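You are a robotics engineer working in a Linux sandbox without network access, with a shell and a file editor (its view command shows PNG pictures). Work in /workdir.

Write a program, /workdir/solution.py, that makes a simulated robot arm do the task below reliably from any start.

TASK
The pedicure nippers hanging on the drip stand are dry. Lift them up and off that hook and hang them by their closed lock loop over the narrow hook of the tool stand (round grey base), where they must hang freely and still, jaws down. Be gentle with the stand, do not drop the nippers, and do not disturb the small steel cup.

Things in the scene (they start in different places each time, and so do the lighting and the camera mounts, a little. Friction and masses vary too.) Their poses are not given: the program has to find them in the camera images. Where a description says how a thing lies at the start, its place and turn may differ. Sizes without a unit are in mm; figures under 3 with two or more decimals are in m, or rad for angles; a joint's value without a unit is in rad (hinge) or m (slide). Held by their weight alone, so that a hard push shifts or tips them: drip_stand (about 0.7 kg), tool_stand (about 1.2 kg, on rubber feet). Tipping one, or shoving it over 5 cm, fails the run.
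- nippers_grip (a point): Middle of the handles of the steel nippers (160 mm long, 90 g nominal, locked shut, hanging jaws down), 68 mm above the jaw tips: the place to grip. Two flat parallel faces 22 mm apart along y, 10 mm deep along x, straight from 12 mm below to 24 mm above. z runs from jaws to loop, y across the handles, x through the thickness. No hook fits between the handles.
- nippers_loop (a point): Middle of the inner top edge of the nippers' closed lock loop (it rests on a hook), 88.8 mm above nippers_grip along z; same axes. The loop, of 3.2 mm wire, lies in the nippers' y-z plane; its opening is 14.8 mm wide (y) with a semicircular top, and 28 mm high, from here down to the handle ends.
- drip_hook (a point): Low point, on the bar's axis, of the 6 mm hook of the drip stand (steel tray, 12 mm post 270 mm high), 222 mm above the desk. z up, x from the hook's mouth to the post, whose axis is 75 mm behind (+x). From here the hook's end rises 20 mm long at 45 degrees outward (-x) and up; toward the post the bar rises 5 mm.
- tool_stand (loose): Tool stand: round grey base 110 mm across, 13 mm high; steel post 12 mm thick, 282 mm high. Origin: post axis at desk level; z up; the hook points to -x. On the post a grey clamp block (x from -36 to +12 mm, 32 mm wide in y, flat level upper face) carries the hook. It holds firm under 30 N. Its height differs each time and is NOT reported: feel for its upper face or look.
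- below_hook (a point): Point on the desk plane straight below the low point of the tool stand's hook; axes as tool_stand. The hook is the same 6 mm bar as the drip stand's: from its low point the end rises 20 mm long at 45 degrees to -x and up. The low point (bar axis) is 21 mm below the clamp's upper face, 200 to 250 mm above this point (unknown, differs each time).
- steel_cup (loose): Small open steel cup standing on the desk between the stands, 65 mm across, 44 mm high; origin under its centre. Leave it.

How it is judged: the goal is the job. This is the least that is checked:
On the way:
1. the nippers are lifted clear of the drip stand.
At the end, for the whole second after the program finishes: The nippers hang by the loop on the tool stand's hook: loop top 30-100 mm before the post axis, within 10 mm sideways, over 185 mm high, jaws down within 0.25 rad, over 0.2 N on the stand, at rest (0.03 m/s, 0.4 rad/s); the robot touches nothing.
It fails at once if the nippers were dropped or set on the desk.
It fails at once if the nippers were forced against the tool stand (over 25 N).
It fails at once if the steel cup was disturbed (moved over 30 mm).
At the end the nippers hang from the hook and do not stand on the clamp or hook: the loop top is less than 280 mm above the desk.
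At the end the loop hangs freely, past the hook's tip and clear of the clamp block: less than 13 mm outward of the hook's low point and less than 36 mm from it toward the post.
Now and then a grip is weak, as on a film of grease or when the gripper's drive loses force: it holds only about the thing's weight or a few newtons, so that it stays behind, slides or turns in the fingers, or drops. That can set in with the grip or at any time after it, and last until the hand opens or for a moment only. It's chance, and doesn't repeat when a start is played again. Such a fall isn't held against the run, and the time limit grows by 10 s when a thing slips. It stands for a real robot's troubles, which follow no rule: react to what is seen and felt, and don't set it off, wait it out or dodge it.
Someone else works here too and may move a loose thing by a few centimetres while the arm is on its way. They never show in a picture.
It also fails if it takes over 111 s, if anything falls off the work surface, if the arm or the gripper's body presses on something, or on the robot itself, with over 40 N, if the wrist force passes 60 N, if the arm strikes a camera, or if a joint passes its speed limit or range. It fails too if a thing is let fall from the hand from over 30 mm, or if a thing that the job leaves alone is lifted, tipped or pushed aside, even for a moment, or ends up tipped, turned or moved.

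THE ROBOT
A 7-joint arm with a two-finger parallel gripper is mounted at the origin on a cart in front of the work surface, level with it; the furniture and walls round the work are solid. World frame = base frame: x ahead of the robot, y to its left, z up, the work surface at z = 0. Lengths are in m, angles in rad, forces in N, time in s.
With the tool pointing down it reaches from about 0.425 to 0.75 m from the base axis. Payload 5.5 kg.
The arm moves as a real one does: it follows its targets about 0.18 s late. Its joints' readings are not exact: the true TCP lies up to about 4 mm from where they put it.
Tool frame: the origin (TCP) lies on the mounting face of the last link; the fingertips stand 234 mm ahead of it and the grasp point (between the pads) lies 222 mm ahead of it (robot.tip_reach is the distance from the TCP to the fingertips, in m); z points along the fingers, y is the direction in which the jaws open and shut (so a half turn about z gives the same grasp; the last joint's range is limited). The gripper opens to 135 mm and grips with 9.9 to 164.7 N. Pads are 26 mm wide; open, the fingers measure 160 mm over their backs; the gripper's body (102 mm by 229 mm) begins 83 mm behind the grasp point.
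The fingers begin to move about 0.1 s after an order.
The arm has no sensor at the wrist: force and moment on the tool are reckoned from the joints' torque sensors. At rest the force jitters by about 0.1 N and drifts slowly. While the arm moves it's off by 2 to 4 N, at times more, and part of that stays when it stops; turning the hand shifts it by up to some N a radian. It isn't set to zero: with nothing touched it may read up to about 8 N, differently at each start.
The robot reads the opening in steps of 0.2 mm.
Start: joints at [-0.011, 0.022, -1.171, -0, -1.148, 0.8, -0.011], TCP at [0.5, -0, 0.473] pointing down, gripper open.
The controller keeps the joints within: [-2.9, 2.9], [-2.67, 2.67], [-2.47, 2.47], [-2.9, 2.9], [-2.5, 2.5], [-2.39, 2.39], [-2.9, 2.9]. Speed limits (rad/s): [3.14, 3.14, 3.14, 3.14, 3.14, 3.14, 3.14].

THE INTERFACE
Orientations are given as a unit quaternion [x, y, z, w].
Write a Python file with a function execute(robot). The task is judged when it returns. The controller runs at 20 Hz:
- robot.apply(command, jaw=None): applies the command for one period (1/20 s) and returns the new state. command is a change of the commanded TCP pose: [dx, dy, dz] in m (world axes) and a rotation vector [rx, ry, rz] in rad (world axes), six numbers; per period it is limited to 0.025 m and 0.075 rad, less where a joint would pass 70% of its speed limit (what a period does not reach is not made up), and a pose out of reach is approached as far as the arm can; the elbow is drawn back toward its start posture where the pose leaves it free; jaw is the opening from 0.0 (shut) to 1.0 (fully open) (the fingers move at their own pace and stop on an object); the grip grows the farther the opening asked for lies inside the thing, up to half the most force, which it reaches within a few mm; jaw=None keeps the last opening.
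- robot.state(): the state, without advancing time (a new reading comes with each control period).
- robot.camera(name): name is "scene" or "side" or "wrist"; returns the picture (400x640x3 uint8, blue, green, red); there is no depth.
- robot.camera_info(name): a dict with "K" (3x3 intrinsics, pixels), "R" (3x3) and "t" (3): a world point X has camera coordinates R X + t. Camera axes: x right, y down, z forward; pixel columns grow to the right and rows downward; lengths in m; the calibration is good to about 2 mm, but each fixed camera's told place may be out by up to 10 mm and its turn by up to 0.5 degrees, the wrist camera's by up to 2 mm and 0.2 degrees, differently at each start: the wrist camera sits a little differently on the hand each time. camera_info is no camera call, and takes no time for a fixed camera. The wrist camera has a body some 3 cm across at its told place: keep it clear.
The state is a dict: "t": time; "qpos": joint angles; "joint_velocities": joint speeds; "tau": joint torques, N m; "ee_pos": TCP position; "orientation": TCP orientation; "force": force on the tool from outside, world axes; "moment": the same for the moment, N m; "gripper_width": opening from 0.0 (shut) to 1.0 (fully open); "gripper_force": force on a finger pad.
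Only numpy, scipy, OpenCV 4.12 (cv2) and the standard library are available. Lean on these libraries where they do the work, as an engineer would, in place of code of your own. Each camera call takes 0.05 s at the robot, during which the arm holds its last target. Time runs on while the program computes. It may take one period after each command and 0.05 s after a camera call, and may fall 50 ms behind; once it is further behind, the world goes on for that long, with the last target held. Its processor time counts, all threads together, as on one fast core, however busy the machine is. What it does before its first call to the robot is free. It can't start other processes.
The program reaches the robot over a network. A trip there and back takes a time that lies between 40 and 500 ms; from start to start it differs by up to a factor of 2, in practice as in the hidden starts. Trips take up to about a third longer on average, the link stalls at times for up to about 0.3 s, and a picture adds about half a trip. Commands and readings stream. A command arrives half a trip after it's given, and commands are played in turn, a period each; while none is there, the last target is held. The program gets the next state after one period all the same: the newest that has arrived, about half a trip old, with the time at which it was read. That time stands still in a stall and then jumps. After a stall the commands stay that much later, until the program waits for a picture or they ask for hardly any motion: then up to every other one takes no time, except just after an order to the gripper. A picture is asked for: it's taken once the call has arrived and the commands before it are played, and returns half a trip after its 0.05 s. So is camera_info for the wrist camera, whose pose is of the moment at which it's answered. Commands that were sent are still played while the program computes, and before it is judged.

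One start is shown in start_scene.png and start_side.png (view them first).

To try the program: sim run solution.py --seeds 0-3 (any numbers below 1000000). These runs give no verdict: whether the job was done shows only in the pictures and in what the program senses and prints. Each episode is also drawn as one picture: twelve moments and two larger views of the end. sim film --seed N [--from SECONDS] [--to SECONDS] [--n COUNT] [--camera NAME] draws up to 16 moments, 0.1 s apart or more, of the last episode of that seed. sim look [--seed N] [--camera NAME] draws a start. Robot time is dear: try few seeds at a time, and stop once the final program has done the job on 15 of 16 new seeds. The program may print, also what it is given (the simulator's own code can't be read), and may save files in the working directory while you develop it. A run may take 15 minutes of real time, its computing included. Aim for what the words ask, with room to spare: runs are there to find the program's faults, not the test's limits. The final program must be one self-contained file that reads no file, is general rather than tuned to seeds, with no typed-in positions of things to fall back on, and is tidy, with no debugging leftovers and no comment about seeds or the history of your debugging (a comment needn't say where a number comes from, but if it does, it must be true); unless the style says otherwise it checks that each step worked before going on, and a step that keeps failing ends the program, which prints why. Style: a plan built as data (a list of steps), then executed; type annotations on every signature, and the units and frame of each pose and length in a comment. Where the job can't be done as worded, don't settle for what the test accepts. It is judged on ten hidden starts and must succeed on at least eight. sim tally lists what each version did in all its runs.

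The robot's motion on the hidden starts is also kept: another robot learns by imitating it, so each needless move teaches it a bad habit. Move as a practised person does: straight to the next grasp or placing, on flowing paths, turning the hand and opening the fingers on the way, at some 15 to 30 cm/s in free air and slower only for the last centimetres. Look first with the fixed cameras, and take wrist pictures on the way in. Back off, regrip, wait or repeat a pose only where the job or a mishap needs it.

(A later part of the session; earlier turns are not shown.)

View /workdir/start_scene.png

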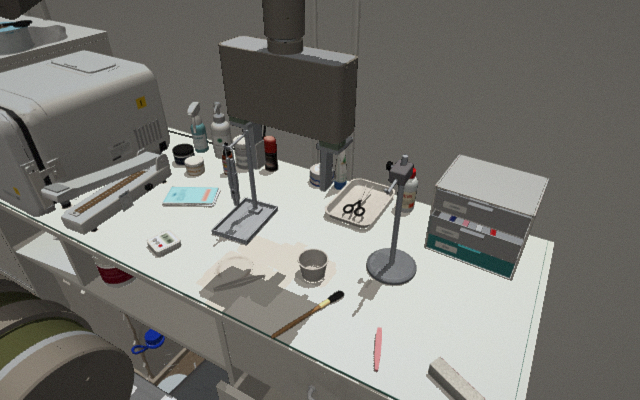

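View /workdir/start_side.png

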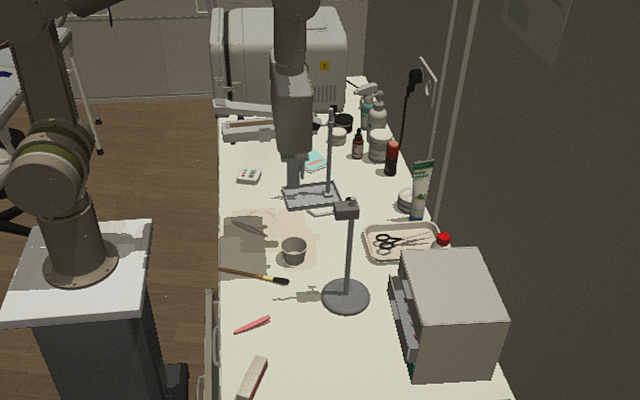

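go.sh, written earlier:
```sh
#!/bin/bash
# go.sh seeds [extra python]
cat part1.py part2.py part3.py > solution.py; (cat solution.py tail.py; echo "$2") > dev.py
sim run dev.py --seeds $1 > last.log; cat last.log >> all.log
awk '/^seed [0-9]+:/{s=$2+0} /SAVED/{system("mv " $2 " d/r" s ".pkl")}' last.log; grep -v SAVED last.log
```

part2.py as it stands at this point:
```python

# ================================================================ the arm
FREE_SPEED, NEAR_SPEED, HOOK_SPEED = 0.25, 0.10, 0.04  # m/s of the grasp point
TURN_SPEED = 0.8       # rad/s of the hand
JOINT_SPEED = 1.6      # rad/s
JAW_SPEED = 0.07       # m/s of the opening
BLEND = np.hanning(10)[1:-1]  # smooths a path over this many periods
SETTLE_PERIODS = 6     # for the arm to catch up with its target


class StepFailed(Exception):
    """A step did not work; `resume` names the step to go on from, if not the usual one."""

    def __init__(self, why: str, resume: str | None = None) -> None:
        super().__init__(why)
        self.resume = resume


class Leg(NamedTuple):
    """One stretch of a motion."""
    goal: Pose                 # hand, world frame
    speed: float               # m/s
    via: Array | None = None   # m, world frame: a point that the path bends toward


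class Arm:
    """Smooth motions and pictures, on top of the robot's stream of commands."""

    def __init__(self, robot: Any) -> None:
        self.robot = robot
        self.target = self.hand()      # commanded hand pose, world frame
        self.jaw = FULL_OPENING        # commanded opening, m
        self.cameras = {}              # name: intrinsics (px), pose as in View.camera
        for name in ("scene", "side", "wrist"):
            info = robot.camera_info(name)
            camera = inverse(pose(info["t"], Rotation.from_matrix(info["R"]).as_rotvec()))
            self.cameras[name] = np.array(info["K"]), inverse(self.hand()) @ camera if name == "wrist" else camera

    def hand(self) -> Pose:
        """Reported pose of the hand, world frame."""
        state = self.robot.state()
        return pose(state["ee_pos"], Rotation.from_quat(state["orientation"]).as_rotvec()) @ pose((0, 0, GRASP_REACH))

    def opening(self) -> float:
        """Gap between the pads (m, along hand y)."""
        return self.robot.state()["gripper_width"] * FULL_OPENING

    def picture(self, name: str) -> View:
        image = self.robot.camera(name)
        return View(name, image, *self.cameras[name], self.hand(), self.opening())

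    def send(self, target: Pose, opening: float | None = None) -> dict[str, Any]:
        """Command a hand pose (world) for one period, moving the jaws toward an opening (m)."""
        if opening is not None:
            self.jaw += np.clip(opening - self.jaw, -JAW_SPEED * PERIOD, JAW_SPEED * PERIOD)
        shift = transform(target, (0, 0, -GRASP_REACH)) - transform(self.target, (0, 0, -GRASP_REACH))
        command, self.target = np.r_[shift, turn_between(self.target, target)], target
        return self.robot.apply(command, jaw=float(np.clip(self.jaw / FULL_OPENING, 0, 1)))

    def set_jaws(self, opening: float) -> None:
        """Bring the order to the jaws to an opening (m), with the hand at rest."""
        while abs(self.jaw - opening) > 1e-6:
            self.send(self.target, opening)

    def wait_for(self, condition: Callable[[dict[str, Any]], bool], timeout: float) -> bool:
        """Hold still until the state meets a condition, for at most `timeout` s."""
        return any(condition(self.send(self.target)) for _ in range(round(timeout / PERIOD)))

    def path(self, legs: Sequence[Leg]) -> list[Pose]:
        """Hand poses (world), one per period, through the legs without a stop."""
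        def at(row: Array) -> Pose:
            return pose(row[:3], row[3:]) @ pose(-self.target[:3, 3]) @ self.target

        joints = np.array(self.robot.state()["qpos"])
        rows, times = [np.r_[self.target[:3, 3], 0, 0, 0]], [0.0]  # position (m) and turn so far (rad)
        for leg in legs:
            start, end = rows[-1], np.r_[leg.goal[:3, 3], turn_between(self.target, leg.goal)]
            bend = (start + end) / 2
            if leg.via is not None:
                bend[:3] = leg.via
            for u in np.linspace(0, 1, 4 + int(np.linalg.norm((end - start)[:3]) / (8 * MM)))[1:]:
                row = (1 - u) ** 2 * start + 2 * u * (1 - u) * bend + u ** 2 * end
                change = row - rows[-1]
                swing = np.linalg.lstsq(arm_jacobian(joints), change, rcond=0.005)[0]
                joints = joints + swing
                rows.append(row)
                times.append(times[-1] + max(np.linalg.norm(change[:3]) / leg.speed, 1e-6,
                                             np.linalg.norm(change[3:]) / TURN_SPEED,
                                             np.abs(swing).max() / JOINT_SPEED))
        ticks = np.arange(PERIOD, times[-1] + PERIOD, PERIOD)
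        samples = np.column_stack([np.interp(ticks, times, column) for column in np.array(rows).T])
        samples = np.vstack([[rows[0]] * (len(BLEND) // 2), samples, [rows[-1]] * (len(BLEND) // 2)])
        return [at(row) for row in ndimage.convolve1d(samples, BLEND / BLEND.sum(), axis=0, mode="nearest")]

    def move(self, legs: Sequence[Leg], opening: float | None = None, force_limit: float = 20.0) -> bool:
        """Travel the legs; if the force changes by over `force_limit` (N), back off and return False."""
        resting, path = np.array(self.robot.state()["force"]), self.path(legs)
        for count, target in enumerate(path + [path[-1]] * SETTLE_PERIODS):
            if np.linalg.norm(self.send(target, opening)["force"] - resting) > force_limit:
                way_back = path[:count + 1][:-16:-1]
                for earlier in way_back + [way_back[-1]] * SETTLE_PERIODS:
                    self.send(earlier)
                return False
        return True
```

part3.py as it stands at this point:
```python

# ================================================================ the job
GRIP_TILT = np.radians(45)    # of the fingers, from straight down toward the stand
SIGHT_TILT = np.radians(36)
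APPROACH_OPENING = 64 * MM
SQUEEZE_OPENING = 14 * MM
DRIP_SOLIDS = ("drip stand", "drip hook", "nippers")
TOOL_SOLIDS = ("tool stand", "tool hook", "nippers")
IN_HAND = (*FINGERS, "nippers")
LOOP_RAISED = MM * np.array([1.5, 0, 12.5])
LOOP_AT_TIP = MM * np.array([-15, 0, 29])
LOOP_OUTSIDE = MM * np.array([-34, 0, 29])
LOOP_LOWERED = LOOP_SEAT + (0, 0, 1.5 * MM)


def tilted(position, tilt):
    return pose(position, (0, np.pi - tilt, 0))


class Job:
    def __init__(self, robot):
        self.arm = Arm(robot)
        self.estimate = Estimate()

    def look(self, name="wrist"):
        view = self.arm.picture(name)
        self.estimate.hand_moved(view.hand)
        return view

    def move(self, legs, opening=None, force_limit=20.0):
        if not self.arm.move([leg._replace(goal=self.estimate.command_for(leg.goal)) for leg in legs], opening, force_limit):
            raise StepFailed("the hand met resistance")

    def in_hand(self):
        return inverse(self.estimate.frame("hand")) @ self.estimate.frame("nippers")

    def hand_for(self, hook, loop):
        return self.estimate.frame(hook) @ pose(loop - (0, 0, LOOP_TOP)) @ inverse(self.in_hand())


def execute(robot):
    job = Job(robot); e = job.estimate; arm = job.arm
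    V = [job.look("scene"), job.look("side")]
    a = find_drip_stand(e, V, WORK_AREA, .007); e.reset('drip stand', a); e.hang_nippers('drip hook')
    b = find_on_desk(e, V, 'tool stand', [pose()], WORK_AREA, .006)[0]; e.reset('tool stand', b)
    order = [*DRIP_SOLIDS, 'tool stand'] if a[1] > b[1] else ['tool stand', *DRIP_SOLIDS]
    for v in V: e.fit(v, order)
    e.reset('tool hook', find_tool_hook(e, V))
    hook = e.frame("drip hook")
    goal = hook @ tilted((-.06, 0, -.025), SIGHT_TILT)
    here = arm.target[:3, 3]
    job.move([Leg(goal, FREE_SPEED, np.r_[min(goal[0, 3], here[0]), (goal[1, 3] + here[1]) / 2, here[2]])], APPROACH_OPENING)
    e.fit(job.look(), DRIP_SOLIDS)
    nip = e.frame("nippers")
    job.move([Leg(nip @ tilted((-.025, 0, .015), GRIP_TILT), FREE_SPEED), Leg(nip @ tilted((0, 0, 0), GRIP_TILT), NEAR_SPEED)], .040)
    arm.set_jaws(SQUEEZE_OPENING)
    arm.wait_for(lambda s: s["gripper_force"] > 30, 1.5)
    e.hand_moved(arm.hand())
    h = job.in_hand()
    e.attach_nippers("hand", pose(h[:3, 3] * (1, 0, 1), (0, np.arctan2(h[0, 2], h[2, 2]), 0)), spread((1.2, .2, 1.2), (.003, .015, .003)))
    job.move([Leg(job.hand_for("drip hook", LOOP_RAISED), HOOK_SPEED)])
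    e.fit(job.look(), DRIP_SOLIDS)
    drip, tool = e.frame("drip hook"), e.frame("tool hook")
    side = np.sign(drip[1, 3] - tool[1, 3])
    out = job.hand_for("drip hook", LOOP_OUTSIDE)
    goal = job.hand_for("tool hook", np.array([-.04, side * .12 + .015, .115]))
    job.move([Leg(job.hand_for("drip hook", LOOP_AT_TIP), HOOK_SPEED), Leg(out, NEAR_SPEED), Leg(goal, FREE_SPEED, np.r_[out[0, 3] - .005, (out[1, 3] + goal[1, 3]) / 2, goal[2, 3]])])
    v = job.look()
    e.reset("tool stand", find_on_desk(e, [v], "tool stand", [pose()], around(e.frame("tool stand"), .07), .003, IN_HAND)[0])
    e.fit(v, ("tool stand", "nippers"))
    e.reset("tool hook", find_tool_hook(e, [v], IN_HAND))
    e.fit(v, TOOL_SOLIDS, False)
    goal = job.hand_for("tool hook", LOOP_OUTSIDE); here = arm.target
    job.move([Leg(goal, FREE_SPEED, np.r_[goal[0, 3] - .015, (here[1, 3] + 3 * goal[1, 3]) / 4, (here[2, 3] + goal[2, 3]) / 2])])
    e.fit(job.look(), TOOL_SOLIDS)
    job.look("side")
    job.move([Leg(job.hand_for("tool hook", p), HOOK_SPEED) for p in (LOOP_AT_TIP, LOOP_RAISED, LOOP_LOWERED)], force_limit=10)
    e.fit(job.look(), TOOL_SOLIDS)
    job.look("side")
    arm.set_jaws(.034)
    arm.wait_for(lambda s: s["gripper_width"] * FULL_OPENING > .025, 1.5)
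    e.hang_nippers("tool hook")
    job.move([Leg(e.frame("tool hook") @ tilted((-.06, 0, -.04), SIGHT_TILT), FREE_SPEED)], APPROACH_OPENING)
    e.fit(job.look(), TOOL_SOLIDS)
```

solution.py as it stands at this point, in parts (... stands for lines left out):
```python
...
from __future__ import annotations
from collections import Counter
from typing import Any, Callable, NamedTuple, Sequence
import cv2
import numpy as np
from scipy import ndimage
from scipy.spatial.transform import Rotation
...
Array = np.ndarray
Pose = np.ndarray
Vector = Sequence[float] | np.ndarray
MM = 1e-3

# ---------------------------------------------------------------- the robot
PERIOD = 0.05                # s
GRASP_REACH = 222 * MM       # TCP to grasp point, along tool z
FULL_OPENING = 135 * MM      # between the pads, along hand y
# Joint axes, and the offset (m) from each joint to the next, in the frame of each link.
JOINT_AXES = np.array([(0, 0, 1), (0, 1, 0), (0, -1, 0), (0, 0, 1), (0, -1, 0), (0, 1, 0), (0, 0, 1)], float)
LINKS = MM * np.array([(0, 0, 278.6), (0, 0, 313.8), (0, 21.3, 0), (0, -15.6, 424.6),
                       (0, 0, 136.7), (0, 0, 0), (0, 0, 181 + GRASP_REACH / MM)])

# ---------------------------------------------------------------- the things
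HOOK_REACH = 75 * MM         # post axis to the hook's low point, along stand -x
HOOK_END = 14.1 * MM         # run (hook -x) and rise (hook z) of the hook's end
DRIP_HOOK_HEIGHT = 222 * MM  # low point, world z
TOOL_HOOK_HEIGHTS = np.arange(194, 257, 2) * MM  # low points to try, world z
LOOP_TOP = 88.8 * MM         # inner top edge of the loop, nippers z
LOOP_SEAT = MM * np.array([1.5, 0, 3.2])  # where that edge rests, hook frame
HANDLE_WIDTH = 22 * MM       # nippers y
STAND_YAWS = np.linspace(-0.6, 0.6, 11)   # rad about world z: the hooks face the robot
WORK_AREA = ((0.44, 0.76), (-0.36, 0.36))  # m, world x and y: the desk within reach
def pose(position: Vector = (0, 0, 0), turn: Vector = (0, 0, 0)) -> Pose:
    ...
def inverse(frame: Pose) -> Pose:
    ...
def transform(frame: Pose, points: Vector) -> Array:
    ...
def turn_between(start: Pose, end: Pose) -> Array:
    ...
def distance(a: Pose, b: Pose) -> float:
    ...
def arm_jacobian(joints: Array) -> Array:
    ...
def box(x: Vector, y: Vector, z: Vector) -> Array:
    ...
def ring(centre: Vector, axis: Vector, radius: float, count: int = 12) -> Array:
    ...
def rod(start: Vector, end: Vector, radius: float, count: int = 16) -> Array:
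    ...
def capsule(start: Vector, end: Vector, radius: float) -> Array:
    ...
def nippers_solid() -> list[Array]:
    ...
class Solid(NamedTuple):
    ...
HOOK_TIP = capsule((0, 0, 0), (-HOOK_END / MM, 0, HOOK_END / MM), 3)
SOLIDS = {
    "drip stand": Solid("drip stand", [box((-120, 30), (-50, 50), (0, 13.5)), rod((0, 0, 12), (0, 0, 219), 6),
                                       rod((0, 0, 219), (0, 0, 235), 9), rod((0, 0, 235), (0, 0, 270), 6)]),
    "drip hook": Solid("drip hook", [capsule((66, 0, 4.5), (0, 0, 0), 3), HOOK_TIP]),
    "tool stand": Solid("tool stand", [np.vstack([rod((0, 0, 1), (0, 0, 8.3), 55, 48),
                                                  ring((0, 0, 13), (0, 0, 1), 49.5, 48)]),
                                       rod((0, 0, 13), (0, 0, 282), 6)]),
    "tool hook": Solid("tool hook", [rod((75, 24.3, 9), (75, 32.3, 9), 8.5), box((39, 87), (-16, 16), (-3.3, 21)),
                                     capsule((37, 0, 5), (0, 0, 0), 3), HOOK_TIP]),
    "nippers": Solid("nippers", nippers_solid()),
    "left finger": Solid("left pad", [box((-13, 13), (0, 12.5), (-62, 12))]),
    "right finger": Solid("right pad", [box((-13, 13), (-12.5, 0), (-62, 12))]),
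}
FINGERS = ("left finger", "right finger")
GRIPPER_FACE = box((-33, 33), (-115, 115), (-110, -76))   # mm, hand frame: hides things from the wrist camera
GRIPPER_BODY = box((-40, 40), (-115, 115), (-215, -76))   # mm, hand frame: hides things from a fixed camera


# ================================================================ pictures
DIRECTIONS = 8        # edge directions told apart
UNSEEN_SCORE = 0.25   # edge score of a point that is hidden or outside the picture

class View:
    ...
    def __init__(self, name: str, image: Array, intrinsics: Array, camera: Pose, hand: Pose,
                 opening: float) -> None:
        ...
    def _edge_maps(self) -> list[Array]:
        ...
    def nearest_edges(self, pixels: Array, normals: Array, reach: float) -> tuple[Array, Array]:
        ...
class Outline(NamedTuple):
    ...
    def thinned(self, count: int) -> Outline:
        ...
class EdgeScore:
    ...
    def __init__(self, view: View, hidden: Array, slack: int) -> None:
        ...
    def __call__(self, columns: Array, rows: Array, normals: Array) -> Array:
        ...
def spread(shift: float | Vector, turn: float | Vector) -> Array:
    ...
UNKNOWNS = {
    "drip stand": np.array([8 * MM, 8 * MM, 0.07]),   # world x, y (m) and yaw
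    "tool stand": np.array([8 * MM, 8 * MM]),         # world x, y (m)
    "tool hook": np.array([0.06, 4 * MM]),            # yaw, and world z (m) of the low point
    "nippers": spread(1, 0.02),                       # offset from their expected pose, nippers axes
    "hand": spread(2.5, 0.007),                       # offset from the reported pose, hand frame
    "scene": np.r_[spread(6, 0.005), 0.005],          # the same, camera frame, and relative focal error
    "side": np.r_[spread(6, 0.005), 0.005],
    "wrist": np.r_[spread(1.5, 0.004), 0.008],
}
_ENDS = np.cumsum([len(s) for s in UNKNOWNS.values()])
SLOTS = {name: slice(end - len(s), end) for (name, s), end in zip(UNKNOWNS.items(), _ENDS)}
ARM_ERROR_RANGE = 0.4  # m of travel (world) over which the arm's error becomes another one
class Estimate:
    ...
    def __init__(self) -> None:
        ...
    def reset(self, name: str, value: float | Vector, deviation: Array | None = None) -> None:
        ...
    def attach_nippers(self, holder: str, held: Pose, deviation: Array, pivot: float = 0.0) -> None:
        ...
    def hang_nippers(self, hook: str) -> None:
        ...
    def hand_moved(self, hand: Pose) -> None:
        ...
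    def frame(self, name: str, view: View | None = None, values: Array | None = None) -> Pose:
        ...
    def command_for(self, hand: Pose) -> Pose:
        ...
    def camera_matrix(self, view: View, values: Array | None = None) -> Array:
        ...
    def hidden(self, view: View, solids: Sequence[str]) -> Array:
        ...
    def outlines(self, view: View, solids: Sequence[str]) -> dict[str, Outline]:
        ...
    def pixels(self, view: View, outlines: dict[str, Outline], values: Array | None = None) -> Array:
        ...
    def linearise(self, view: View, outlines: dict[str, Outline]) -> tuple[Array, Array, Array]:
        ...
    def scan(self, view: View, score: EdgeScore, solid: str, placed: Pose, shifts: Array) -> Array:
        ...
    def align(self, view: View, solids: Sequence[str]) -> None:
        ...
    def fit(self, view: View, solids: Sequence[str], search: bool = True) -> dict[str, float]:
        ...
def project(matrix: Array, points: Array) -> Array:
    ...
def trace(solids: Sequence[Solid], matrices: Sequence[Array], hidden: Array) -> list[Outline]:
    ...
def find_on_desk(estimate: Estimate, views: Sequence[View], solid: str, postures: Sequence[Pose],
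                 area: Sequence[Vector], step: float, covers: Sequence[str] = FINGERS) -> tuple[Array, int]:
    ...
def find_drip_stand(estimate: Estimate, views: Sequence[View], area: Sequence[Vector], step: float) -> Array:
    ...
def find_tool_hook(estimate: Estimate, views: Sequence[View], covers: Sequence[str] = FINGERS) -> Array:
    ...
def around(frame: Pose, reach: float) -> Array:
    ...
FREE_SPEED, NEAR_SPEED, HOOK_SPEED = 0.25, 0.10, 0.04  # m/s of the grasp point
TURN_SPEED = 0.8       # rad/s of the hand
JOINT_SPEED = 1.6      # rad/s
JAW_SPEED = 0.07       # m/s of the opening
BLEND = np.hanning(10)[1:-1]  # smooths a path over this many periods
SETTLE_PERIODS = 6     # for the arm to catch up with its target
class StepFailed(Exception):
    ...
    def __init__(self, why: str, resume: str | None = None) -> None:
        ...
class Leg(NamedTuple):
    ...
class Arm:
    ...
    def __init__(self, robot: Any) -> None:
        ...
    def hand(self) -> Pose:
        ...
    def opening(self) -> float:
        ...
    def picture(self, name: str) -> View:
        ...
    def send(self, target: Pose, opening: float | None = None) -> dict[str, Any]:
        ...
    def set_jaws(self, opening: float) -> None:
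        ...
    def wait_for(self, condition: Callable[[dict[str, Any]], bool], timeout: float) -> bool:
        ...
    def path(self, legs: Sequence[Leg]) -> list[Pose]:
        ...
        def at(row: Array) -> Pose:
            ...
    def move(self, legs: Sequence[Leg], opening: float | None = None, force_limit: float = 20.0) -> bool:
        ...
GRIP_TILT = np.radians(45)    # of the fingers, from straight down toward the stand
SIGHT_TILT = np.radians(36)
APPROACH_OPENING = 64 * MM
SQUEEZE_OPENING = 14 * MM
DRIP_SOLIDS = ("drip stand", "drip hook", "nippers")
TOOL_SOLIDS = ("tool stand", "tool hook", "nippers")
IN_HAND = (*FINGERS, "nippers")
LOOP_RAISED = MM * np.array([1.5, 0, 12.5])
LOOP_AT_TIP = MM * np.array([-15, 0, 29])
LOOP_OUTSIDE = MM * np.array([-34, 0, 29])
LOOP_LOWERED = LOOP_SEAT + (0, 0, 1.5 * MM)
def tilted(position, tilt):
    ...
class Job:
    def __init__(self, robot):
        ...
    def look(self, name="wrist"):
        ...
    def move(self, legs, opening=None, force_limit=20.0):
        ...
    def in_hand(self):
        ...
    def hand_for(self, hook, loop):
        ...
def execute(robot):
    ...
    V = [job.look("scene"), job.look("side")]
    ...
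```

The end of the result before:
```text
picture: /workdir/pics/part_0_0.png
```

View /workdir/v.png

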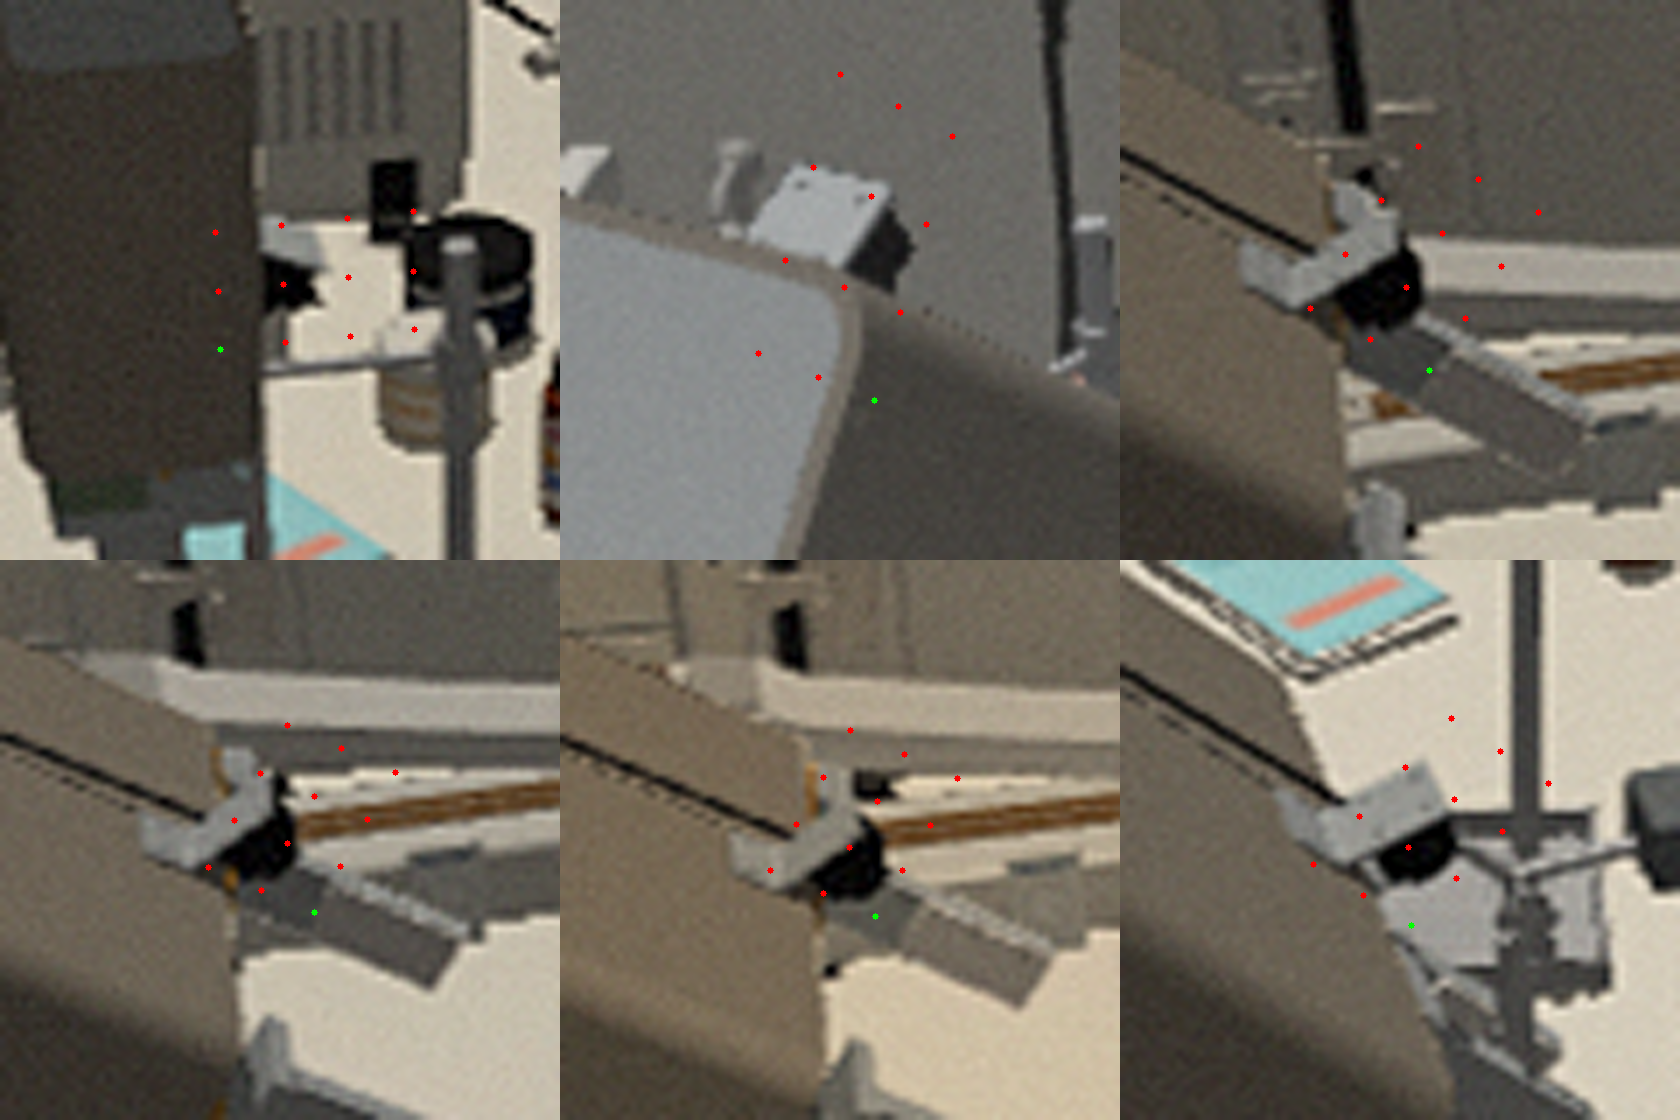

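```bash
cd /workdir; python3 - <<'E'
s=open('part1.py').read()
s=s.replace("box((-33, 33), (-115, 115), (-110, -76))","box((-30, 30), (-115, 115), (-110, -87))").replace("box((-40, 40), (-115, 115), (-215, -76))","box((-36, 36), (-115, 115), (-215, -87))")
s=s.replace("LINKS = MM","JOINT_LIMITS = np.array([2.9, 2.67, 2.47, 2.9, 2.5, 2.39, 2.9])  # rad, either way\nLINKS = MM")
open('part1.py','w').write(s)
s=open('part2.py').read()
s=s.replace("swing = np.linalg.lstsq(arm_jacobian(joints), change, rcond=0.005)[0]","swing = joint_swing(joints, change)")
s=s.replace('''class Arm:''','''def joint_swing(joints: Array, change: Array) -> Array:
    """Least joint motion (rad) within the limits for a small hand motion (m and rad, world axes)."""
    jacobian = arm_jacobian(joints)
    swing = np.linalg.lstsq(jacobian, change, rcond=0.005)[0]
    blocked = (np.abs(joints + swing) > JOINT_LIMITS) & (joints * swing > 0)
    return np.linalg.lstsq(jacobian * ~blocked, change, rcond=0.005)[0]


class Arm:''')
s=s.replace('''        return View(name, image, *self.cameras[name], self.hand(), self.opening())''','''        hand = self.hand()
        if distance(hand, self.target) > 4 * MM or np.linalg.norm(turn_between(hand, self.target)) > 0.015:
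            self.target = hand  # the controller left out some of the motion
        return View(name, image, *self.cameras[name], hand, self.opening())''')
open('part2.py','w').write(s)
E
cat > part3.py <<'E'

# ================================================================ the job
GRIP_TILT = np.radians(49)    # of the fingers from straight down: the gripper's body clears the hook
SIGHT_TILT = np.radians(38)   # the same while looking at the hanging nippers
GRIP_POINT = MM * np.array([-6, 0, 2])         # grasp point, nippers frame
GRIP_APPROACH = MM * np.array([-28, 0, 20])    # the same, where the slow approach begins
SIGHT_POINT = MM * np.array([-62, 0, -30])     # grasp point, hook frame, to see the hanging nippers
OUTLOOK = MM * np.array([-40, 15, 125])        # loop top, hook frame, high enough to see the hook ...
OUTLOOK_ASIDE = 120 * MM                       # ... and this far along hook y, to see past the fingers
CROSSING_X = 0.50                              # m, world x: nearer in, the wrist passes over the base
WIDE, NARROW, SQUEEZED = 64 * MM, 40 * MM, 12 * MM  # openings, along hand y
FIRM_GRIP = 40.0                               # N on a pad
# Stations of the loop top in the hook frame.  They lie on one line parallel to the
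# hook's end, because the joints stick and the hand strays wherever it changes direction.
LOOP_OUTSIDE = MM * np.array([-31, 0, 43])
LOOP_RAISED = MM * np.array([-3, 0, 15])
LOOP_LOWERED = MM * np.array([6, 0, 5.5])
DRIP_SOLIDS = ("drip stand", "drip hook", "nippers")
TOOL_SOLIDS = ("tool stand", "tool hook", "nippers")
IN_HAND = (*FINGERS, "nippers")
STAND_SEEN, NIPPERS_SEEN = 0.55, 0.5           # least share of an outline that must lie on edges


def tilted(position: Vector, tilt: float) -> Pose:
    """Hand at a position (m, parent frame), its fingers tilted (rad) from -z toward +x."""
    return pose(position, (0, np.pi - tilt, 0))


def require(condition: bool, why: str, resume: str | None = None) -> None:
    if not condition:
        raise StepFailed(why, resume)


class Job:
    """The steps of the plan.  Each raises StepFailed if its own check fails."""

    def __init__(self, robot: Any) -> None:
        self.arm = Arm(robot)
        self.estimate = Estimate()

    # ---- helpers
    def look(self, camera: str = "wrist") -> View:
        view = self.arm.picture(camera)
        self.estimate.hand_moved(view.hand)
        return view

    def move(self, *legs: Leg, opening: float | None = None, force_limit: float = 20.0) -> None:
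        """Take the true hand along the legs, and the jaws to an opening (m) on the way."""
        commands = [leg._replace(goal=self.estimate.command_for(leg.goal)) for leg in legs]
        require(self.arm.move(commands, opening, force_limit), "the hand met resistance")

    def in_hand(self) -> Pose:
        """Pose of the nippers in the hand frame."""
        return inverse(self.estimate.frame("hand")) @ self.estimate.frame("nippers")

    def loop_at(self, hook: str) -> Array:
        """Position (m) of the loop top in a hook's frame."""
        return transform(inverse(self.estimate.frame(hook)) @ self.estimate.frame("nippers"), (0, 0, LOOP_TOP))

    def hand_for(self, hook: str, loop: Array) -> Pose:
        """Hand pose (world) that holds the nippers upright with the loop top at `loop` (m, hook frame)."""
        return self.estimate.frame(hook) @ pose(loop - (0, 0, LOOP_TOP)) @ inverse(self.in_hand())

    # ---- steps
    def survey(self) -> None:
        """Find both stands with the fixed cameras."""
        estimate = self.estimate = Estimate()
        views = [self.look("scene"), self.look("side")]
        drip = find_drip_stand(estimate, views, WORK_AREA, 7 * MM)
        tool = find_on_desk(estimate, views, "tool stand", [pose()], WORK_AREA, 6 * MM)[0]
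        estimate.reset("drip stand", drip)
        estimate.reset("tool stand", tool)
        estimate.hang_nippers("drip hook")
        far_to_near = (*DRIP_SOLIDS, "tool stand") if drip[1] > tool[1] else ("tool stand", *DRIP_SOLIDS)
        seen = [estimate.fit(view, far_to_near) for view in views]
        for stand in ("drip stand", "tool stand"):
            require(max(shares[stand] for shares in seen) > STAND_SEEN, f"the {stand} is not to be seen")
        estimate.reset("tool hook", find_tool_hook(estimate, views))

    def approach(self) -> None:
        """Swing in before the nippers and measure them with the wrist camera."""
        here, goal = self.arm.target[:3, 3], self.estimate.frame("drip hook") @ tilted(SIGHT_POINT, SIGHT_TILT)
        via = np.array([min(goal[0, 3], here[0]), (goal[1, 3] + here[1]) / 2, here[2]])
        self.move(Leg(goal, FREE_SPEED, via), opening=WIDE)
        seen = self.estimate.fit(self.look(), DRIP_SOLIDS)
        require(seen["drip stand"] > STAND_SEEN and seen["nippers"] > NIPPERS_SEEN,
                "the nippers do not hang where they were seen")

    def grip(self) -> None:
        """Close the jaws on the flats of the handles."""
        nippers = self.estimate.frame("nippers")
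        self.move(Leg(nippers @ tilted(GRIP_APPROACH, GRIP_TILT), FREE_SPEED),
                  Leg(nippers @ tilted(GRIP_POINT, GRIP_TILT), NEAR_SPEED), opening=NARROW)
        self.arm.set_jaws(SQUEEZED)
        self.arm.wait_for(lambda state: state["gripper_force"] > FIRM_GRIP, 1.2)
        require(abs(self.arm.opening() - HANDLE_WIDTH) < 3 * MM, "the jaws did not close on the handles")
        self.estimate.hand_moved(self.arm.hand())
        held = self.in_hand()  # the pads centre the nippers and square them up
        self.estimate.attach_nippers("hand", pose(held[:3, 3] * (1, 0, 1), (0, np.arctan2(held[0, 2], held[2, 2]), 0)),
                                     spread((1.2, 0.2, 1.5), (0.003, 0.015, 0.003)))

    def lift(self) -> None:
        """Raise the loop off the bar and see that the nippers came along."""
        self.move(Leg(self.hand_for("drip hook", LOOP_RAISED), HOOK_SPEED))
        seen = self.estimate.fit(self.look(), DRIP_SOLIDS)
        require(seen["nippers"] > NIPPERS_SEEN and np.linalg.norm(self.loop_at("drip hook") - LOOP_RAISED) < 5 * MM,
                "the nippers slid in the fingers")
        require(self.arm.robot.state()["gripper_force"] > FIRM_GRIP, "the grip is weak")

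    def put_back(self) -> None:
        """Let the nippers hang on the drip stand again, for a new grip."""
        self.move(Leg(self.estimate.frame("drip hook") @ pose(LOOP_SEAT - (0, 0, LOOP_TOP - 2 * MM))
                      @ tilted(GRIP_POINT, GRIP_TILT), HOOK_SPEED))
        self.let_go()
        self.estimate.hang_nippers("drip hook")

    def outlook(self) -> Pose:
        """Hand pose (world) between the stands from which the wrist camera sees the tool stand's hook."""
        side = np.sign(self.estimate.frame("drip hook")[1, 3] - self.estimate.frame("tool hook")[1, 3])
        goal = self.hand_for("tool hook", OUTLOOK + (0, side * OUTLOOK_ASIDE, 0))
        goal[0, 3] = max(goal[0, 3], min(CROSSING_X, goal[0, 3] + 35 * MM))
        return goal

    def carry(self) -> None:
        """Draw the loop off the hook and carry the nippers in an arc toward the tool stand."""
        outside, goal = self.hand_for("drip hook", LOOP_OUTSIDE), self.outlook()
        via = np.array([outside[0, 3], (outside[1, 3] + goal[1, 3]) / 2, goal[2, 3]])
        self.move(Leg(outside, 1.5 * HOOK_SPEED), Leg(goal, FREE_SPEED, via))

    def sight_hook(self) -> None:
        """Measure the tool stand anew, as it may have been moved, and its hook's yaw and height."""
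        estimate, view = self.estimate, self.look()
        area = around(estimate.frame("tool stand"), 80 * MM)
        estimate.reset("tool stand", find_on_desk(estimate, [view], "tool stand", [pose()], area, 3 * MM, IN_HAND)[0])
        estimate.fit(view, ("tool stand", "nippers"))
        estimate.reset("tool hook", find_tool_hook(estimate, [view], IN_HAND))
        seen = estimate.fit(view, TOOL_SOLIDS, search=False)
        require(seen["nippers"] > NIPPERS_SEEN, "the nippers slid in the fingers")
        require(min(seen["tool stand"], seen["tool hook"]) > STAND_SEEN, "the tool stand's hook is not to be seen")

    def line_up(self) -> None:
        """Bring the loop before the hook's tip and check the stand and the grip once more."""
        here, goal = self.arm.target[:3, 3], self.hand_for("tool hook", LOOP_OUTSIDE)
        via = np.array([goal[0, 3] - 20 * MM, (here[1] + 3 * goal[1, 3]) / 4, (here[2] + goal[2, 3]) / 2])
        self.move(Leg(goal, FREE_SPEED, via))
        seen = self.estimate.fit(self.look(), TOOL_SOLIDS)
        require(seen["nippers"] > NIPPERS_SEEN, "the nippers slid in the fingers")
        require(seen["tool stand"] > STAND_SEEN, "the tool stand has moved")

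    def thread(self) -> None:
        """Slide the loop down over the hook's end until it is just above the bar."""
        self.move(Leg(self.hand_for("tool hook", 0.8 * LOOP_OUTSIDE + 0.2 * LOOP_LOWERED), HOOK_SPEED),
                  Leg(self.hand_for("tool hook", LOOP_LOWERED), HOOK_SPEED), force_limit=10.0)
        seen = self.estimate.fit(self.look(), TOOL_SOLIDS)
        require(seen["nippers"] > NIPPERS_SEEN and seen["tool stand"] > STAND_SEEN, "the loop missed the hook")

    def let_go(self) -> None:
        self.arm.set_jaws(NARROW)
        opened = self.arm.wait_for(lambda state: state["gripper_width"] * FULL_OPENING > HANDLE_WIDTH + 2 * MM, 2.0)
        require(opened, "the jaws did not open")

    def withdraw(self) -> None:
        """Back away and see that the nippers hang on the tool stand."""
        self.estimate.hang_nippers("tool hook")
        self.move(Leg(self.estimate.frame("tool hook") @ tilted(SIGHT_POINT, SIGHT_TILT), FREE_SPEED), opening=WIDE)
        seen = self.estimate.fit(self.look(), TOOL_SOLIDS)
        require(seen["nippers"] > NIPPERS_SEEN, "the nippers do not hang on the tool stand")


# ================================================================ the plan
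class Step(NamedTuple):
    name: str
    action: Callable[[Job], None]
    then: str | None   # the next step; None when the job is done
    otherwise: str     # the step to go on from after a failure


PLAN = [
    Step("survey", Job.survey, then="approach", otherwise="survey"),
    Step("approach", Job.approach, then="grip", otherwise="survey"),
    Step("grip", Job.grip, then="lift", otherwise="put back"),
    Step("lift", Job.lift, then="carry", otherwise="put back"),
    Step("carry", Job.carry, then="sight hook", otherwise="lift"),
    Step("sight hook", Job.sight_hook, then="line up", otherwise="stop"),
    Step("line up", Job.line_up, then="thread", otherwise="stop"),
    Step("thread", Job.thread, then="let go", otherwise="stop"),
    Step("let go", Job.let_go, then="withdraw", otherwise="let go"),
    Step("withdraw", Job.withdraw, then=None, otherwise="stop"),
    Step("put back", Job.put_back, then="approach", otherwise="put back"),
    Step("stop", lambda j: [j.look(c) for c in ("side", "scene", "wrist")], then=None, otherwise="stop"),
]
MAX_FAILURES = 4  # of any one step


def execute(robot: Any) -> None:
    """Run the plan until the job is done or a step keeps failing."""
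    job, steps, failures = Job(robot), {step.name: step for step in PLAN}, Counter()
    name = PLAN[0].name
    while name is not None:
        step = steps[name]
        try:
            step.action(job)
            name = step.then
        except StepFailed as failure:
            failures[step.name] += 1
            print(f"Step '{step.name}' failed: {failure}.")
            if failures[step.name] >= MAX_FAILURES:
                print(f"Giving up: it failed {MAX_FAILURES} times.")
                return
            name = failure.resume or step.otherwise
    print("The nippers hang on the tool stand.")
E
cat >> tail.py <<'E'
        L=[s for s,c,j in REC['log']];J=[j for s,c,j in REC['log']]
        w=[(s['t'],s['gripper_force']) for i,s in enumerate(L) if i>14 and max(J[i-14:i+1])<.11 and s['gripper_force']<40]
        if w: print('WEAK %.1f-%.1f n=%d F=%.1f'%(w[0][0],w[-1][0],len(w),np.median([f for t,f in w])))
        print('off',np.array([distance(p['args'][4],p['target'])*1e3 for p in REC['pics']]),'qmax',np.abs([s['qpos'] for s in L]).max(0))
E
./go.sh 2-9
```

```text
seed 2: ran (22.82 s, 0.78 s of it while the program computed)
  peaks (forces smoothed over 0.04 s; joint_speed as a share of its limit): {'wrist_N': 7.32, 'joint_speed': 0.5}; upsets: ['tool_stand was moved 19 mm at 18.6 s']
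  printed:
    3.1 wrist drip hook 0.92 0.00 0.87 0.86 0.74 loop [1.3 0.  3.1] -> [ 1.4 -0.   3.4] nip [  0.   -0.1   0.2  -1.   -1.2 -46.7] [ 601.9 -139.1 -120.   236. ]
    6.6 wrist hand 0.87 0.00 0.79 0.45 0.71 loop [-2.7 -0.1 16.1] -> [-1.3 -0.1 17.3] nip [-0.5  0.1  0.2  1.9  6.1 -0.3] [ 602.2 -139.3 -120.   236. ]
    Step 'lift' failed: the grip is weak.
    9.8 wrist drip hook 0.92 0.00 0.89 0.84 0.75 loop [ 1.5 -0.   3.2] -> [ 2.5 -0.2  3.4] nip [  1.3  -0.3   0.2  -1.4  -3.  -22.2] [ 602.4 -139.3 -120.   236. ]
    13.2 wrist hand 0.84 0.00 0.78 0.49 0.73 loop [-2.8 -0.1 15.7] -> [-2.6 -1.5 16. ] nip [-0.1  0.1  0.9  0.8  1.2 -0.4] [ 602.1 -138.7 -120.   236. ]
    15.8 wrist hand 0.88 0.85 0.48 0.71 loop [-48.4 139.3 129.4] -> [-42.1 137.9 127.8] nip [-0.1  0.   0.9  0.9  0.7 -0.6] [ 606.6 -141.6 -120.   236. ]
    15.8 wrist hand 0.94 0.85 0.85 0.48 0.73 loop [-42.1 137.9 127.8] -> [-41.1 137.9 128.2] nip [-0.2  0.   0.9  1.1  0.4 -0.7] [ 606.1 -141.2 -116.7  235.2]
    17.9 wrist hand 0.69 0.00 0.81 0.46 0.68 loop [-31.2  -0.7  40. ] -> [-29.8   2.1  41.7] nip [-0.1  0.   0.8  1.3 -0.4 -0.9] [ 605.1 -142.8 -120.7  235.7]
    20.3 wrist hand 0.22 0.00 0.87 0.49 0.67 loop [ 5.8 -0.6  1.8] -> [ 5.6 -0.8  1.6] nip [-0.2  0.   0.9  1.3 -1.6 -1.2] [ 605.1 -142.7 -120.6  235.6]
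    Step 'thread' failed: the loop missed the hook.
    The nippers hang on the tool stand.
    WEAK 6.8-7.7 n=20 F=15.1
    off [0.  0.  0.9 1.2 0.8 0.7 0.  3.4 3.8 3.8 3.8 3.8] qmax [1.2 1.1 2.4 0.9 1.4 0.8 1.5]
seed 3: ran (18.56 s, 0.71 s of it while the program computed)
  peaks (forces smoothed over 0.04 s; joint_speed as a share of its limit): {'wrist_N': 5.36, 'joint_speed': 0.54}; upsets: ['tool_stand was moved 25 mm at 10.2 s']
  printed:
    3.3 wrist drip hook 0.98 0.00 0.71 0.76 0.73 loop [2.1 0.  3.1] -> [1.8 0.2 3. ] nip [  0.5   0.2  -0.2  -0.1  -1.7 -54. ] [ 629.  -193.2   90.   216. ]
    6.8 wrist hand 0.95 0.00 0.60 0.36 0.77 loop [-2.8  0.  16. ] -> [-1.6 -0.6 15.8] nip [-0.2 -0.  -0.3  1.3  3.7 -0.3] [ 629.1 -193.    90.   216. ]
    10.6 wrist hand 0.92 0.73 0.39 0.74 loop [-21.5 117.8 126.7] -> [-24.4 117.9 127.6] nip [-0.4 -0.  -0.3  1.3  4.  -0.7] [ 614.5 -177.1   90.   216. ]
    10.6 wrist hand 0.98 0.83 0.72 0.39 0.74 loop [-24.4 117.9 129.6] -> [-25.8 117.  129.1] nip [-0.5 -0.  -0.3  1.2  3.8 -1.1] [ 614.8 -177.    82.4  214.8]
    12.4 wrist hand 0.93 0.00 0.70 0.39 0.74 loop [-31.1   1.5  43.7] -> [-29.3  -0.8  45.8] nip [-0.6 -0.  -0.3  1.3  2.5 -1.5] [ 613.6 -176.5   78.9  215.2]
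    14.9 wrist hand 0.92 0.00 0.60 0.38 0.74 loop [ 5.9 -0.1  6. ] -> [ 4.7 -0.3  5.3] nip [-0.6 -0.  -0.3  1.5  2.3 -1.8] [ 614.2 -176.3   80.3  215. ]
    17.1 wrist tool hook 0.96 0.00 0.74 0.77 0.75 loop [1.5 0.  3.2] -> [3.  0.  3.5] nip [ 2.3  0.1  0.3  1.  -9.2 10. ] [ 614.7 -176.2   82.   215.4]
    The nippers hang on the tool stand.
    off [0.  0.  0.9 1.1 1.2 1.8 0.6 0.8] qmax [1.3 1.2 2.4 0.9 1.5 0.8 1.5]
seed 4: ran (17.92 s, 0.68 s of it while the program computed)
  peaks (forces smoothed over 0.04 s; joint_speed as a share of its limit): {'wrist_N': 3.16, 'joint_speed': 0.5}
  printed:
    3.3 wrist drip hook 0.98 0.00 0.77 0.83 0.74 loop [2.4 0.  3.3] -> [1.8 0.1 3.3] nip [ 0.4  0.   0.1 -0.6 -1.3 -3.9] [ 571.4 -169.5  -90.   248. ]
    6.7 wrist hand 0.95 0.00 0.77 0.53 0.63 loop [-2.8  0.1 15.8] -> [-2.9  0.2 15.5] nip [-0.2 -0.  -0.6  0.8  1.9 -0.3] [ 572.  -169.7  -90.   248. ]
    9.7 wrist hand 0.92 0.82 0.55 0.68 loop [-14.8 145.8 130.8] -> [ -9.2 143.3 129.5] nip [-0.2 -0.  -0.6  1.3 -0.6 -0.7] [ 577.2 -175.3  -90.   248. ]
    9.7 wrist hand 0.99 0.77 0.82 0.55 0.68 loop [ -9.2 143.3 129.5] -> [ -8.5 142.6 130.1] nip [-0.2 -0.  -0.6  1.5 -1.8 -1.1] [ 576.5 -174.8  -91.2  247.6]
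    12.0 wrist hand 0.72 0.00 0.76 0.56 0.59 loop [-31.5  -0.7  38.4] -> [-29.6   0.6  40.1] nip [-0.2 -0.  -0.6  1.8 -2.8 -1.4] [ 575.1 -175.7  -95.6  247.7]
    14.4 wrist hand 0.65 0.00 0.73 0.54 0.61 loop [5.9 0.1 6. ] -> [ 5.7 -1.7  6.4] nip [-0.3 -0.1 -0.6  1.9 -3.5 -1.6] [ 575.6 -174.5  -90.3  247.8]
    16.5 wrist tool hook 0.68 0.00 0.74 0.84 0.76 loop [ 1.5 -0.   3.2] -> [2.7 0.  3.3] nip [  2.5  -1.6   0.2 -18.7 -14.7  18.2] [ 574.9 -174.3  -92.2  247.9]
    The nippers hang on the tool stand.
    off [0.  0.  0.7 0.9 0.  0.  0.5 0.3] qmax [1.2 1.2 2.4 0.9 1.4 0.8 1.4]
seed 5: ran (24.52 s, 0.83 s of it while the program computed)
  peaks (forces smoothed over 0.04 s; joint_speed as a share of its limit): {'wrist_N': 2.58, 'joint_speed': 0.51}
  printed:
    3.3 wrist drip hook 0.97 0.00 0.81 0.85 0.71 loop [1.7 0.  3.2] -> [1.5 0.1 3.4] nip [ -0.2  -0.    0.2  -0.7   2.3 -11. ] [ 631.3 -157.9   30.   248. ]
    6.7 wrist hand 0.97 0.00 0.77 0.48 0.58 loop [-2.7  0.8 15.7] -> [-2.5  0.7 14.9] nip [-0.5 -0.  -1.3  0.4  1.6 -0.4] [ 631.5 -158.    30.   248. ]
    Step 'lift' failed: the grip is weak.
    9.8 wrist drip hook 0.97 0.00 0.84 0.85 0.78 loop [1.5 0.  3.2] -> [ 1.1 -0.1  3.1] nip [ -0.5  -0.3  -0.1  -1.7   0.4 -15.5] [ 632.  -158.1   30.   248. ]
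    13.2 wrist hand 0.95 0.00 0.77 0.52 0.60 loop [-2.9  0.2 15.3] -> [-3.  -0.9 14.4] nip [-0.1 -0.1 -0.7  0.3  1.  -0.3] [ 632.1 -157.6   30.   248. ]
    16.6 wrist hand 0.89 0.85 0.60 0.60 loop [-34.7 140.6 129. ] -> [-39.4 141.3 130.9] nip [-0.  -0.1 -0.8  0.5 -4.4 -0.6] [ 630.9 -163.3   30.   248. ]
    16.6 wrist hand 0.97 0.81 0.85 0.62 0.58 loop [-39.4 141.3 134.9] -> [-41.4 141.  134. ] nip [ 0.  -0.1 -0.8  0.6 -8.  -0.9] [ 631.7 -163.4   25.5  245.2]
    18.5 wrist hand 0.95 0.00 0.81 0.57 0.72 loop [-30.9   0.7  43.2] -> [-28.6  -1.2  44.1] nip [-0.1 -0.1 -0.8  0.6 -9.  -1.2] [ 630.1 -163.    21.8  245.5]
    21.0 wrist hand 0.96 0.00 0.81 0.60 0.70 loop [ 6.1 -0.1  6.3] -> [ 6.1 -0.4  6.2] nip [-0.1 -0.1 -0.7  1.  -9.7 -1.4] [ 630.1 -162.9   21.7  245.5]
    23.0 wrist tool hook 0.96 0.00 0.81 0.82 0.66 loop [1.5 0.  3.2] -> [3.8 0.2 3.6] nip [  4.4  -0.    0.4  -2.6 -23.5   2.9] [ 631.2 -162.7   21.   246.2]
    The nippers hang on the tool stand.
    WEAK 5.8-7.8 n=33 F=27.6
    off [0.  0.  1.7 1.2 0.8 0.4 3.2 0.9 0.8 0.8] qmax [1.2 1.  2.2 0.9 1.4 0.8 1.5]
seed 6: ran (24.87 s, 0.69 s of it while the program computed)
  peaks (forces smoothed over 0.04 s; joint_speed as a share of its limit): {'wrist_N': 23.73, 'joint_speed': 0.49}
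  printed:
    3.5 wrist drip hook 0.94 0.00 0.84 0.75 0.75 loop [ 1.6 -0.   3.2] -> [ 1.5 -0.   3.2] nip [  0.2  -0.   -0.    0.2  -2.4 -98.2] [ 651.9 -143.4  -60.   212. ]
    7.1 wrist hand 0.97 0.00 0.78 0.45 0.52 loop [-2.7 -0.  16. ] -> [-0.6 -0.2 15.9] nip [-0.4  0.1  0.5  1.2  4.4 -0.3] [ 651.3 -143.3  -60.   212. ]
    Step 'lift' failed: the grip is weak.
    10.3 wrist drip hook 0.99 0.00 0.83 0.76 0.74 loop [1.5 0.  3.2] -> [ 1.9 -0.2  3.2] nip [ 1.2 -0.2 -0.   0.2 -8.6 -4.2] [ 651.5 -143.4  -60.   212. ]
    13.9 wrist hand 0.98 0.00 0.77 0.46 0.52 loop [-2.7 -0.  15.7] -> [-2.6 -1.  15.2] nip [ 0.2 -0.   0.2  0.4 -2.1 -0.3] [ 651.2 -142.9  -60.   212. ]
    16.8 wrist hand 0.88 0.88 0.48 0.52 loop [-53.  142.5 130.1] -> [-46.7 139.3 128.3] nip [ 0.2 -0.   0.2  0.1 -5.5 -0.6] [ 658.4 -147.6  -60.   212. ]
    16.8 wrist hand 0.94 0.77 0.87 0.48 0.52 loop [-42.4 142.9 130.3] -> [-40.6 143.2 130. ] nip [ 0.2 -0.   0.1 -0.1 -6.3 -0.9] [ 657.5 -147.2  -23.7  210.1]
    18.8 wrist hand 0.68 0.00 0.73 0.48 0.52 loop [-31.7  -0.9  39.9] -> [-28.4  -0.9  42.6] nip [ 0.1 -0.   0.2 -0.  -7.3 -1.3] [ 655.4 -148.   -29.6  210.5]
    Step 'thread' failed: the hand met resistance.
    The nippers hang on the tool stand.
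    WEAK 5.9-8.1 n=33 F=23.9
    off [0.  0.  0.6 1.1 0.8 0.9 0.  3.8 3.4 0.  1.2] qmax [1.  0.9 2.4 0.8 1.3 0.8 1.4]
seed 7: ran (17.06 s, 0.72 s of it while the program computed)
  peaks (forces smoothed over 0.04 s; joint_speed as a share of its limit): {'wrist_N': 6.44, 'joint_speed': 0.49}
  printed:
    3.1 wrist drip hook 0.99 0.00 0.68 0.80 0.76 loop [ 2.1 -0.1  3.2] -> [1.9 0.1 3.1] nip [  0.7   0.1  -0.1  -0.2  -3.8 -34. ] [639.5 199.   90.  240. ]
    6.5 wrist hand 0.93 0.00 0.65 0.42 0.74 loop [-3.  -0.  15.5] -> [-1.5  0.2 15.5] nip [-0.1 -0.1 -0.2  1.5  3.8 -0.3] [639.3 198.6  90.  240. ]
    9.3 wrist hand 0.91 0.79 0.45 0.69 loop [ -53.1 -108.   128.2] -> [ -46.2 -107.6  127. ] nip [ 0.  -0.1 -0.3  2.   2.1 -0.7] [646.3 201.2  90.  240. ]
    9.3 wrist hand 0.98 0.83 0.79 0.43 0.69 loop [ -46.2 -107.6  127. ] -> [ -46.7 -107.5  126.6] nip [ 0.1 -0.1 -0.3  2.2  0.8 -1. ] [646.3 201.3  92.8 240.1]
    11.1 wrist hand 0.94 0.00 0.70 0.48 0.68 loop [-31.   -0.4  43.9] -> [-29.6  -1.1  44.1] nip [ 0.1 -0.1 -0.3  2.4  0.2 -1.2] [645.4 201.9  96.3 240.3]
    13.5 wrist hand 0.94 0.00 0.68 0.43 0.63 loop [5.7 0.4 5.7] -> [5.2 0.8 5.2] nip [ 0.1 -0.1 -0.3  2.8 -0.1 -1.5] [645.7 201.6  94.6 240.1]
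    15.6 wrist tool hook 0.98 0.00 0.67 0.71 0.75 loop [ 1.5 -0.   3.2] -> [ 3.5 -0.1  3.5] nip [  3.6  -0.3   0.3  -1.4 -17.7  -7.7] [645.3 201.5  96.4 240.4]
    The nippers hang on the tool stand.
    off [0.  0.  0.9 0.5 3.1 0.9 0.7 1. ] qmax [0.8 1.1 2.4 0.6 1.3 0.8 0.9]
seed 8: ran (16.59 s, 0.6 s of it while the program computed)
  peaks (forces smoothed over 0.04 s; joint_speed as a share of its limit): {'wrist_N': 2.95, 'joint_speed': 0.48}; upsets: ['tool_stand was moved 16 mm at 12.5 s']
  printed:
    3.2 wrist drip hook 0.96 0.00 0.89 0.86 0.74 loop [ 1.6 -0.   3.2] -> [2.  0.1 3.3] nip [  0.7   0.4   0.1   4.4  -2.4 -94.4] [ 664.2 -174.7  -30.   230. ]
    6.7 wrist hand 0.84 0.00 0.81 0.55 0.48 loop [-2.7 -0.1 16. ] -> [-4.6 -1.3 17.1] nip [-0.8  0.1 -1.5  2.1  5.8 -0.3] [ 666.4 -174.4  -30.   230. ]
    9.5 wrist hand 0.89 0.88 0.54 0.45 loop [-41.2 141.2 125.3] -> [-39.4 141.1 124.1] nip [-0.8  0.  -1.6  2.6  3.1 -0.6] [ 665.7 -179.3  -30.   230. ]
    9.5 wrist hand 0.94 0.84 0.89 0.54 0.43 loop [-39.4 141.1 124.1] -> [-38.8 142.3 123.3] nip [-0.8  0.  -1.6  2.9  1.1 -0.8] [ 666.1 -179.3  -19.7  230.5]
    11.5 wrist hand 0.93 0.00 0.80 0.52 0.43 loop [-30.8   0.4  44. ] -> [-26.5  -0.8  46.4] nip [-0.9  0.  -1.7  3.1  0.5 -1.3] [ 663.3 -179.7  -28.9  230.9]
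    14.0 wrist hand 0.25 0.00 0.78 0.60 0.45 loop [ 5.9 -0.1  5.7] -> [ 5.7 -0.5  5.6] nip [-1.   0.  -1.7  3.  -0.8 -1.5] [ 663.3 -179.5  -28.4  230.9]
    Step 'thread' failed: the loop missed the hook.
    The nippers hang on the tool stand.
    WEAK 5.7-5.8 n=3 F=2.7
    off [0.  0.  0.6 1.1 1.1 1.1 0.3 0.4 0.4 0.5] qmax [1.  0.9 2.3 0.8 1.3 0.8 1.2]
seed 9: ran (17.07 s, 0.66 s of it while the program computed)
  peaks (forces smoothed over 0.04 s; joint_speed as a share of its limit): {'wrist_N': 2.24, 'joint_speed': 0.49}; upsets: ['tool_stand was moved 22 mm at 12.6 s']
  printed:
    3.4 wrist drip hook 0.89 0.00 0.66 0.83 0.70 loop [ 1.8 -0.   3.3] -> [1.9 0.1 3.5] nip [  0.7  -0.    0.3  -0.7  -3.6 -57.6] [650.7 218.8 120.  236. ]
    7.0 wrist hand 0.94 0.00 0.68 0.64 0.58 loop [-2.9 -0.  15.8] -> [-6.7 -0.1 16.7] nip [ 0.7 -0.2 -0.1 -0.9 -2.9 -0.4] [653.  219.2 120.  236. ]
    9.7 wrist hand 0.88 0.75 0.62 0.61 loop [ -46.4 -105.9  128. ] -> [ -44.2 -105.8  127.4] nip [ 0.8 -0.2 -0.2 -1.  -6.6 -0.6] [658.1 219.5 120.  236. ]
    9.7 wrist hand 0.92 0.82 0.76 0.62 0.61 loop [ -44.2 -105.8  127.4] -> [ -45.2 -105.1  127.6] nip [ 0.9 -0.2 -0.3 -1.1 -9.3 -0.9] [658.1 219.6 127.4 235.7]
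    11.6 wrist hand 0.87 0.00 0.69 0.61 0.66 loop [-30.7  -0.3  44. ] -> [-30.4  -1.3  44.1] nip [  1.   -0.2  -0.3  -0.9 -10.9  -1.3] [657.9 220.2 128.9 235.8]
    14.1 wrist hand 0.21 0.00 0.77 0.66 0.46 loop [6.1 0.2 6.1] -> [5.7 0.6 5.9] nip [  1.1  -0.2  -0.4  -0.8 -13.1  -1.6] [658.1 219.9 127.6 235.7]
    Step 'thread' failed: the loop missed the hook.
    The nippers hang on the tool stand.
    off [0.  0.  1.  0.8 3.  1.  0.6 0.8 0.8 0.8] qmax [0.8 1.  2.4 0.6 1.2 0.8 0.9]
seed 2 drawn, picture: /workdir/pics/film_26_2.png
seed 3 drawn, picture: /workdir/pics/film_26_3.png
seed 4 drawn, picture: /workdir/pics/film_26_4.png
seed 5 drawn, picture: /workdir/pics/film_26_5.png
seed 6 drawn, picture: /workdir/pics/film_26_6.png
seed 7 drawn, picture: /workdir/pics/film_26_7.png
seed 8 drawn, picture: /workdir/pics/film_26_8.png
seed 9 drawn, picture: /workdir/pics/film_26_9.png
8 run
```

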